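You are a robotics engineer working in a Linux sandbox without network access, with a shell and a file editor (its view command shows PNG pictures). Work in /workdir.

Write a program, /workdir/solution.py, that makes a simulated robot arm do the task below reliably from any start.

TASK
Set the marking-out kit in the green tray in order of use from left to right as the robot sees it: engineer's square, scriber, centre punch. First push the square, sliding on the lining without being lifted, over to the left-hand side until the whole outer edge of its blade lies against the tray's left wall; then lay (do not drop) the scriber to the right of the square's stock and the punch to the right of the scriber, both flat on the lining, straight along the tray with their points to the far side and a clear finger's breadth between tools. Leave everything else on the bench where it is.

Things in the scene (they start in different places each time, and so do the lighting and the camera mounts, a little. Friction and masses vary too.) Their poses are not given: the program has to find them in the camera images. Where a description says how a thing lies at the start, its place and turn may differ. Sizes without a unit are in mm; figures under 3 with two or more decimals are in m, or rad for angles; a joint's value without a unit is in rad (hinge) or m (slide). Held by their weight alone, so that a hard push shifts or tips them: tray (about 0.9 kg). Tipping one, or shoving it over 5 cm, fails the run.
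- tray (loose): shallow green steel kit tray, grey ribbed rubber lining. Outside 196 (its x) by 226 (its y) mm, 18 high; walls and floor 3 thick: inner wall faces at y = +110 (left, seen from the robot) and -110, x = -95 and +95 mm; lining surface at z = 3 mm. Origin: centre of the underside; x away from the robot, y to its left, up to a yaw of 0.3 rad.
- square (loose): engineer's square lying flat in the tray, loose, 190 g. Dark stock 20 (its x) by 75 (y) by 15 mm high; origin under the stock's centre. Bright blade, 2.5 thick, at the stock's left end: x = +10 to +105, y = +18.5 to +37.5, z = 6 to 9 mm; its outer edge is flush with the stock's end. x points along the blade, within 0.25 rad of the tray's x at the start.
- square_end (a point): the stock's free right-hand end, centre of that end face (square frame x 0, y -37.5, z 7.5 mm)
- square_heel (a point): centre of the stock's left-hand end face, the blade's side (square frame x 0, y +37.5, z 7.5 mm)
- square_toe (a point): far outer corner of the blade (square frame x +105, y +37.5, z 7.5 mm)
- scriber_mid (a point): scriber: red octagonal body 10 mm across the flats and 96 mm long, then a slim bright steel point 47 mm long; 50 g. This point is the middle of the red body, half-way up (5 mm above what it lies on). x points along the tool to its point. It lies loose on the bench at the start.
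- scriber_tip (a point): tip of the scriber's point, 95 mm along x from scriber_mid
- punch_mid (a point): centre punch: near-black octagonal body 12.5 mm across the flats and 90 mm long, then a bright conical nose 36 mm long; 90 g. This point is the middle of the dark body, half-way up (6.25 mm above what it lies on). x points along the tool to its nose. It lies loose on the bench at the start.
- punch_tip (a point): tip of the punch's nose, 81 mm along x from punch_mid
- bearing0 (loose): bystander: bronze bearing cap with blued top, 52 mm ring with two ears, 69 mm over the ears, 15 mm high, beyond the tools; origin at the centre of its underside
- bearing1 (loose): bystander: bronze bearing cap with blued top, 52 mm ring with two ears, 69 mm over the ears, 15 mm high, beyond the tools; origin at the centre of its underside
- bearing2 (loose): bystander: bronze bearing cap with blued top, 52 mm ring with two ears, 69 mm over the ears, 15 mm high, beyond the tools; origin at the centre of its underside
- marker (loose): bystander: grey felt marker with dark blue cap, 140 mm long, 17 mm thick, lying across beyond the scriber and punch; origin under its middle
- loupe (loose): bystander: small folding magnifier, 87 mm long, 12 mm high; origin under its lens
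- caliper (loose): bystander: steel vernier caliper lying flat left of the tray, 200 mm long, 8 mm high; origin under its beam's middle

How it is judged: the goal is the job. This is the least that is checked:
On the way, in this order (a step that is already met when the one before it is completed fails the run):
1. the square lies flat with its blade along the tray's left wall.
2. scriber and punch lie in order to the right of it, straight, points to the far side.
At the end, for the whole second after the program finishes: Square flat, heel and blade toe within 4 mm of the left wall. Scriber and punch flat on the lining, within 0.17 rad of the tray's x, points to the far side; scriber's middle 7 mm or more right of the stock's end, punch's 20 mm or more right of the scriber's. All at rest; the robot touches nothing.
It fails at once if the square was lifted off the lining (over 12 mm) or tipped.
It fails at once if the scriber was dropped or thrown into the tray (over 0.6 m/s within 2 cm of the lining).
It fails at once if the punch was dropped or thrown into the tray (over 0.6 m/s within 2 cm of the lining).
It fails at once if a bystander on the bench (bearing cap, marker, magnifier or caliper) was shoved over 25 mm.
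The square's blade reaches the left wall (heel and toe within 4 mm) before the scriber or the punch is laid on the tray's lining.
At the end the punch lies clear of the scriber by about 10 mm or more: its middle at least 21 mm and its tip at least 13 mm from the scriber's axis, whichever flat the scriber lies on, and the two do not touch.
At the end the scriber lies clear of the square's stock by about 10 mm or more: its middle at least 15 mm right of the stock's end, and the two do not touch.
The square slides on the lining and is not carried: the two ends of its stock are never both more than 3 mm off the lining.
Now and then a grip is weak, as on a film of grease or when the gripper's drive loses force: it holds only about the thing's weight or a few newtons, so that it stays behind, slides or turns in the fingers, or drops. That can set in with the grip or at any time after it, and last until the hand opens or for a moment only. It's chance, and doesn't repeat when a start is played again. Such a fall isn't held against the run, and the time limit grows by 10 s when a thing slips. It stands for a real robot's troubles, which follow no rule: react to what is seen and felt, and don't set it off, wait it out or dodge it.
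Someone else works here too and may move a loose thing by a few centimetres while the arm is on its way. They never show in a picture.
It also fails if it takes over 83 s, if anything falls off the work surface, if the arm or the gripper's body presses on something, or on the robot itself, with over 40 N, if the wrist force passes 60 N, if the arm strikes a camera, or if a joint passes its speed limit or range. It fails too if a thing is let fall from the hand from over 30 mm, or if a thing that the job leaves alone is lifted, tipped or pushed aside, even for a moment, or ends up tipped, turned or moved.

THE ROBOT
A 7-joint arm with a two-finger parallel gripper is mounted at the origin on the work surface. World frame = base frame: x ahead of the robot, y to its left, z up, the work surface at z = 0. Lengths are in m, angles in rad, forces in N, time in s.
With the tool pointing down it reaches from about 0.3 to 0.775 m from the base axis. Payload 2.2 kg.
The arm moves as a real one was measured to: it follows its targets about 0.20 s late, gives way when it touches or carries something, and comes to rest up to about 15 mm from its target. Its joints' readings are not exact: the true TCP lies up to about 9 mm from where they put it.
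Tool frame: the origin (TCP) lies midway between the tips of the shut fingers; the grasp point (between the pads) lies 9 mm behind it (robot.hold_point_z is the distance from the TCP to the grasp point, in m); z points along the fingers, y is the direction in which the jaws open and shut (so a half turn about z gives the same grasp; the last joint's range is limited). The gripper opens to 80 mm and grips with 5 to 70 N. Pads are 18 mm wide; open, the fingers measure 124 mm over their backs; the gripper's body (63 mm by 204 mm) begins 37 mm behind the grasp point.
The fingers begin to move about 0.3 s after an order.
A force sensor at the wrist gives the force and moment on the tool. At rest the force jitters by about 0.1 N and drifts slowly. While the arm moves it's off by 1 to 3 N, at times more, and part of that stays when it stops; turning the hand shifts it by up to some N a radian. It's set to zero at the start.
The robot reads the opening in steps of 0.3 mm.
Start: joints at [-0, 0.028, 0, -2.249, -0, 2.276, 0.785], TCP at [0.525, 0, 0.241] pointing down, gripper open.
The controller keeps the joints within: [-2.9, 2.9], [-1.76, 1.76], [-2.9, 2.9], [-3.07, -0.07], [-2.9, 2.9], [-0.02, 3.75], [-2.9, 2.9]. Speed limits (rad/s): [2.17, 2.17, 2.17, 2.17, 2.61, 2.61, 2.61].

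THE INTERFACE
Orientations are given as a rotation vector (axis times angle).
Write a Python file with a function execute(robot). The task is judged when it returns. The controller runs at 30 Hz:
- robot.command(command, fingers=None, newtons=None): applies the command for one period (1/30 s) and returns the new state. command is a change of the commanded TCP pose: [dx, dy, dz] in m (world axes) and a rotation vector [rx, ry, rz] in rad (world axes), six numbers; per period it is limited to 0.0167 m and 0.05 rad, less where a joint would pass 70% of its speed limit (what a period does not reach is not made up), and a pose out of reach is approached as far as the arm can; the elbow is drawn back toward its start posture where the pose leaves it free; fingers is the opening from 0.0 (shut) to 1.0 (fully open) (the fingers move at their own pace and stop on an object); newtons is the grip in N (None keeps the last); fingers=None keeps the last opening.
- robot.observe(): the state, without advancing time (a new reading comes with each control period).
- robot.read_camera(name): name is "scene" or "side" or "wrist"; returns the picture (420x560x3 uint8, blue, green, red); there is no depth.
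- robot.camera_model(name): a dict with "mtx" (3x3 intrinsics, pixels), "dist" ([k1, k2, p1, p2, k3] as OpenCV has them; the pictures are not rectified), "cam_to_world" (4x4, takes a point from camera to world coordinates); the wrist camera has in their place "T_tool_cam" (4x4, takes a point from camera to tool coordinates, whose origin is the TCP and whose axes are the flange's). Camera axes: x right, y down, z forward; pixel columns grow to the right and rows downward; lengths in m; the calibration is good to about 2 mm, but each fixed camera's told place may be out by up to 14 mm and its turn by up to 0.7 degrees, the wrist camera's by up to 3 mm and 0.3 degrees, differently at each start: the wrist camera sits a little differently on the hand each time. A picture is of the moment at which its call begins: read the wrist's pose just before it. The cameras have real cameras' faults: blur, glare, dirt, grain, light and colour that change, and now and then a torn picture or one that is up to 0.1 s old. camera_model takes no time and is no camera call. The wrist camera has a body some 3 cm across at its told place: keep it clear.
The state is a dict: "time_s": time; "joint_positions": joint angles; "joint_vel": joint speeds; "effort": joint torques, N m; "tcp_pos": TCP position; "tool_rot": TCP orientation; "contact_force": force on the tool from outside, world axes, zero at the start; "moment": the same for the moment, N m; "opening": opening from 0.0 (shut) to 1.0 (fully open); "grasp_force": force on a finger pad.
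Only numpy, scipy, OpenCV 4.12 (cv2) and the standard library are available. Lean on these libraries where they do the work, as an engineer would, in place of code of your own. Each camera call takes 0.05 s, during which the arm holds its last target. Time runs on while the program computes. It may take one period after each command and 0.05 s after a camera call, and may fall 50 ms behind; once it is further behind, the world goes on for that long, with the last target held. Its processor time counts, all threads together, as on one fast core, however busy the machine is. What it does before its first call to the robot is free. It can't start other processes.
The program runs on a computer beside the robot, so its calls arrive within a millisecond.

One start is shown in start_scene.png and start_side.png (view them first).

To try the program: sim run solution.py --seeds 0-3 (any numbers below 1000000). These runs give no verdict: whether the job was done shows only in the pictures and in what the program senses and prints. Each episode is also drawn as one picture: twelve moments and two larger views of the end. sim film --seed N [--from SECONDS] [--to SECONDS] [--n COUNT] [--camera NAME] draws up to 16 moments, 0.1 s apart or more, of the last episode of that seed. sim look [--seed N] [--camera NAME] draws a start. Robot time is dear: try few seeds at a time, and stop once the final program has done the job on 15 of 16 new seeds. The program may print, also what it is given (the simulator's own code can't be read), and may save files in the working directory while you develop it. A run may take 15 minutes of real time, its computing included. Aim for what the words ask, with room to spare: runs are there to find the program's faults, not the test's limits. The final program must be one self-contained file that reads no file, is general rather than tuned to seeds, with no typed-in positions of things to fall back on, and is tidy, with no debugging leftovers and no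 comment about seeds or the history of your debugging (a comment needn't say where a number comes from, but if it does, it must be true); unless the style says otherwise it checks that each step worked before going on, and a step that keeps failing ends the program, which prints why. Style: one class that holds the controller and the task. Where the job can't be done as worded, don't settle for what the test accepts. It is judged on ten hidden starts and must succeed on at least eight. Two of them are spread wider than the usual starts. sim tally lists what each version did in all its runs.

View /workdir/start_scene.png

View /workdir/start_side.png

```bash
cd /workdir; ls -la; sim --help; sim run --help; sim look --help; sim film --help; nproc; python3 -V
```

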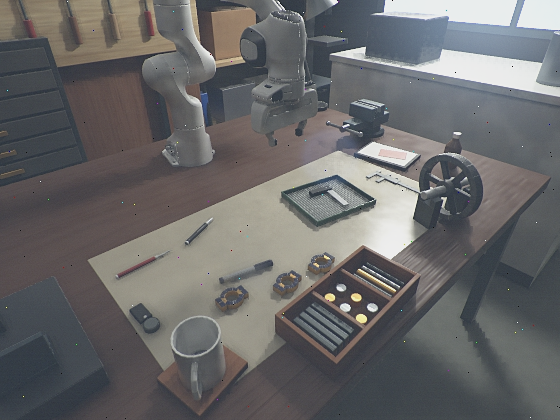

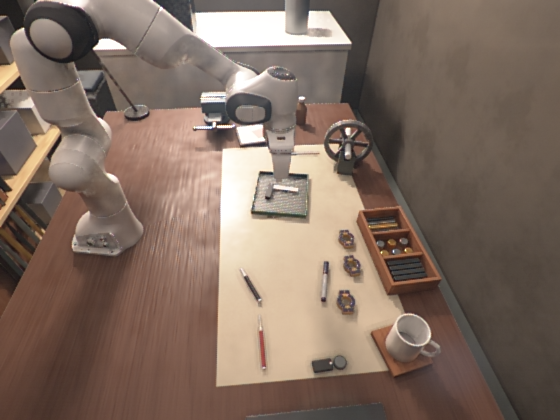

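```text
total 620
drwxr-xr-x  3 agent agent   4096 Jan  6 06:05 .
drwxr-xr-x 23 root  root    4096 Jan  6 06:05 ..
drwxr-xr-x  2 agent agent   4096 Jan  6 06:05 pics
-rw-r--r--  1 agent agent 352067 Jan  1  1970 start_scene.png
-rw-r--r--  1 agent agent 269051 Jan  1  1970 start_side.png
usage: sim [-h] {run,look,film,tally} ...

positional arguments:
  {run,look,film,tally}

options:
  -h, --help            show this help message and exit
usage: sim run [-h] [--seeds SEEDS] [--film] program

positional arguments:
  program

options:
  -h, --help     show this help message and exit
  --seeds SEEDS
  --film
usage: sim look [-h] [--seed SEED] [--camera CAMERA]

options:
  -h, --help       show this help message and exit
  --seed SEED
  --camera CAMERA
usage: sim film [-h] [--seed SEED] [--from START] [--to STOP] [--n N]
                [--camera CAMERA]

options:
  -h, --help       show this help message and exit
  --seed SEED
  --from START
  --to STOP
  --n N
  --camera CAMERA
4
Python 3.13.15
```

```bash
cd /workdir; for s in 1 2 3 4; do sim look --seed $s --camera side; done; sim look --seed 1 --camera wrist; ls pics; sim tally; python3 -c "import cv2,scipy,numpy;print(cv2.__version__,scipy.__version__,numpy.__version__)"; python3 -c "import matplotlib"
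```

```text
picture: /workdir/pics/look_1.png
picture: /workdir/pics/look_2.png
picture: /workdir/pics/look_3.png
picture: /workdir/pics/look_4.png
picture: /workdir/pics/look_5.png
look_1.png
look_2.png
look_3.png
look_4.png
look_5.png
no runs yet
4.12.0 1.16.1 2.3.5
Traceback (most recent call last):
  File "<string>", line 1, in <module>
    import matplotlib
ModuleNotFoundError: No module named 'matplotlib'
```

```bash
cd /workdir; python3 -c "
import cv2,numpy as np
I=[cv2.imread(f'pics/look_{i}.png') for i in range(1,6)]
print([i.shape for i in I])
cv2.imwrite('m.png',np.vstack([np.hstack(I[:2]),np.hstack(I[2:4])]))"
```

View /workdir/m.png

View /workdir/pics/look_5.png

```text
[(420, 560, 3), (420, 560, 3), (420, 560, 3), (420, 560, 3), (420, 560, 3)]
```

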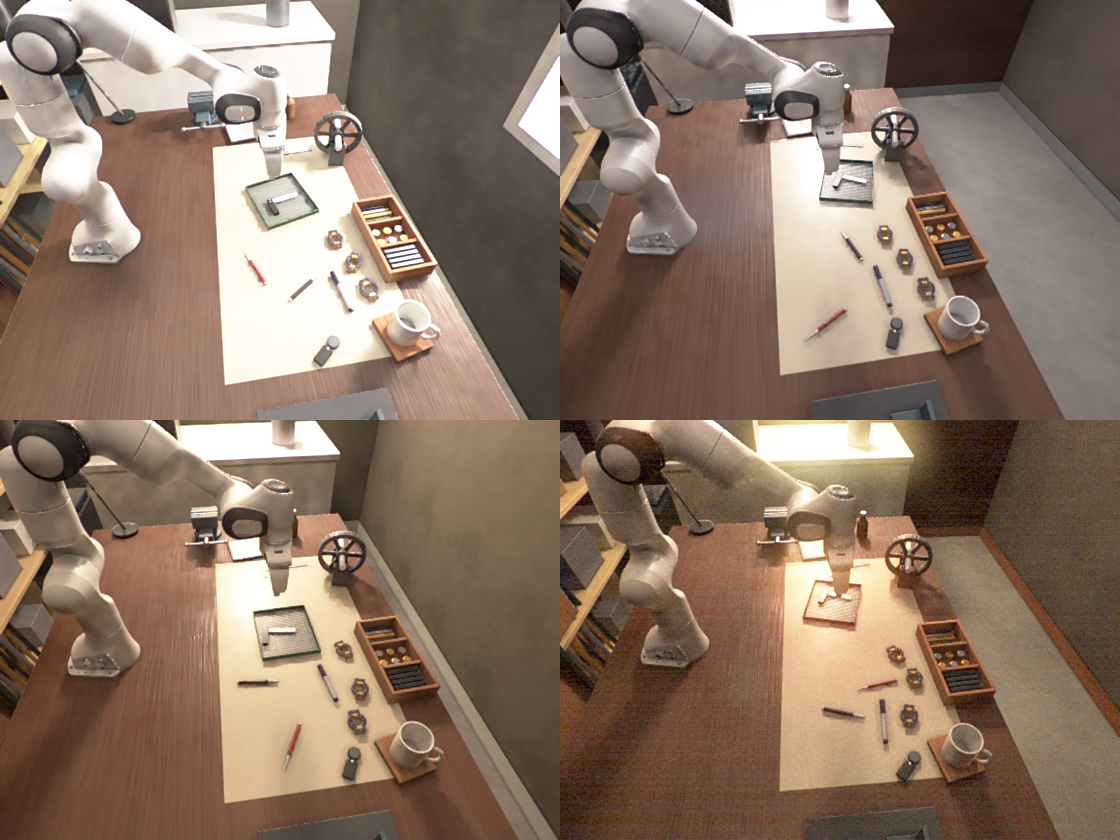

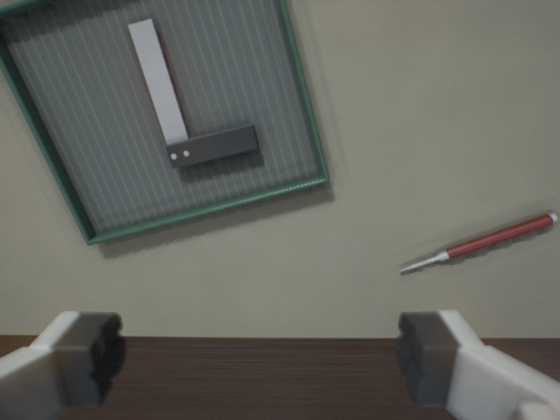

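```bash
cd /workdir; mkdir -p data; cat > survey.py <<'E'
import numpy as np, cv2, pickle, time, os
from scipy.spatial.transform import Rotation as R
def execute(robot):
    s=robot.observe(); log=[]; shots=[]
    cm={n:robot.camera_model(n) for n in ('scene','side','wrist')}
    P=np.array(s['tcp_pos']); Q=R.from_rotvec(s['tool_rot'])
    print(s); print(cm)
    def go(p,yaw,T,wait=1.0,f=None):
        nonlocal P,Q
        q=R.from_euler('z',yaw)*R.from_rotvec([np.pi,0,0])
        p0=P.copy(); q0=Q; rv=(q*q0.inv()).as_rotvec(); n=int(T*30)
        for i in range(1,n+int(wait*30)+1):
            u=min(1,i/n); u=u**3*(10-15*u+6*u*u)
            pn=p0+u*(np.array(p)-p0); qn=R.from_rotvec(rv*u)*q0
            s=robot.command(np.r_[pn-P,(qn*Q.inv()).as_rotvec()],fingers=f); P=pn;Q=qn
            log.append((s,P.copy(),Q.as_rotvec()))
        print(np.round(P,4),np.round((s['tcp_pos']-P)*1e3,1),np.round((R.from_rotvec(s['tool_rot'])*Q.inv()).as_rotvec(),4),np.round(s['contact_force'],2))
    def shot(names=('wrist',)):
        for n in names:
            s=robot.observe(); shots.append((n,s,robot.read_camera(n)))
    shot(('scene','side','wrist','wrist'))
    go([.48,.08,.30],0,1.); shot(('wrist','wrist','side','scene'))
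    go([.48,-.1,.30],0,1.); shot()
    go([.48,-.28,.30],0,1.); shot(('wrist','wrist','side','scene'))
    go([.48,-.28,.15],0,1.); shot()
    go([.50,-.22,.15],1.2,1.5); shot()
    go([.50,-.22,.15],-1.2,2.5); shot()
    go([.48,0.05,.16],0,1.5); shot()
    go([.48,0.10,.16],0,1.,f=0.); shot(('wrist','side','scene'))
    pickle.dump((cm,log,shots),open(f'data/s{len(os.listdir("data"))}.pkl','wb'))
E
sim run survey.py --seeds 4; ls data
```

```text
seed 4: ran (20.8 s)
  peaks (forces smoothed over 0.04 s; joint_speed as a share of its limit): {'wrist_N': 1.74, 'joint_speed': 0.56}
  printed:
    {'time_s': 0.0, 'joint_positions': array([-9.83094266e-05,  2.82722456e-02,  1.02534219e-04, -2.24809456e+00,
            1.77292206e-06,  2.27627500e+00,  7.85393673e-01]), 'joint_vel': array([-8.67933365e-04, -1.19726685e-03, -1.42085564e-03,  6.00694337e-04,
            9.60705257e-04, -1.93906803e-04,  1.37593953e-05]), 'effort': array([-3.88370069e-03, -2.92443757e+01,  2.68148091e-02,  2.08139648e+01,
            4.72126413e-01,  2.26782983e+00,  1.33571716e-03]), 'tcp_pos': array([5.25195202e-01, 2.65832035e-06, 2.41124142e-01]), 'tool_rot': array([-3.14158840e+00, -1.00030137e-05,  1.44196006e-04]), 'contact_force': array([0., 0., 0.]), 'moment': array([ 0.00613491, -0.00440635,  0.00658819]), 'grasp_force': 0.0, 'opening': 0.9991801242236024}
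    {'scene': {'mtx': array([[360.94333333,   0.        , 279.5       ],
           [  0.        , 360.94333333, 209.5       ],
           [  0.        ,   0.        ,   1.        ]]), 'dist': array([-0.,  0.,  0.,  0.,  0.]), 'cam_to_world': array([[ 0.67543594,  0.38567193, -0.62852482,  1.19310296],
           [ 0.7373052 , -0.36815225,  0.56643178, -0.61076187],
           [-0.01293599, -0.846003  , -0.53302118,  0.63083415],
           [ 0.        ,  0.        ,  0.        ,  1.        ]])}, 'side': {'mtx': array([[339.99875,   0.     , 275.39625],
           [  0.     , 339.955  , 213.56875],
           [  0.     ,   0.     ,   1.     ]]), 'dist': array([-0.04981,  0.05189, -0.00034,  0.00079, -0.01515]), 'cam_to_world': array([[ 0.99684438, -0.06035425,  0.05156211,  0.4478154 ],
           [-0.07928946, -0.72591944,  0.68319408, -0.81662918],
           [-0.00380372, -0.68512651, -0.72841417,  0.88804379],
           [ 0.        ,  0.        ,  0.        ,  1.        ]])}, 'wrist': {'mtx': array([[379.53125,   0.     , 279.56125],
           [  0.     , 378.98875, 205.44875],
           [  0.     ,   0.     ,   1.     ]]), 'dist': array([-5.494e-02,  6.203e-02,  2.200e-04, -4.000e-05, -2.105e-02]), 'T_tool_cam': array([[ 1.25900536e-03, -9.47603258e-01, -3.19447149e-01,
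             6.94525911e-02],
           [ 9.99999028e-01,  1.00186930e-03,  9.69266831e-04,
             4.82530707e-03],
           [-5.98436115e-04, -3.19448059e-01,  9.47603598e-01,
            -9.30131303e-02],
           [ 0.00000000e+00,  0.00000000e+00,  0.00000000e+00,
             1.00000000e+00]])}}
    [0.48 0.08 0.3 ] [ 7.1 -1.9 -3.3] [-0.0089 -0.0018  0.0166] [ 0.07  0.24 -0.05]
    [ 0.48 -0.1   0.3 ] [-0.2  3.6 -4.7] [ 0.0116  0.0011 -0.0161] [0.06 0.05 0.17]
    [ 0.48 -0.28  0.3 ] [-1.8  1.8 -2.9] [-0.0163 -0.0057 -0.0074] [ 0.14 -0.   -0.03]
    [ 0.48 -0.28  0.15] [-1.5  0.8 -3.3] [-0.0083  0.022  -0.0049] [0.25 0.21 0.04]
    [ 0.5  -0.22  0.15] [ 5.4  0.3 -4.5] [ 0.0185  0.01   -0.0192] [ 1.49 -0.61 -0.16]
    [ 0.5  -0.22  0.15] [ 3.  -2.4 -4.9] [-0.0017  0.0206  0.1647] [0.07 1.45 0.12]
    [0.48 0.05 0.16] [ 3.5  2.1 -4.1] [0.0118 0.0205 0.1252] [ 0.11 -0.04  0.09]
    [0.48 0.1  0.16] [-3.1 -1.3 -4. ] [0.0067 0.0181 0.1546] [ 0.11 -0.09  0.12]
seed 4 drawn, picture: /workdir/pics/film_1_4.png
1 run
s0.pkl
```

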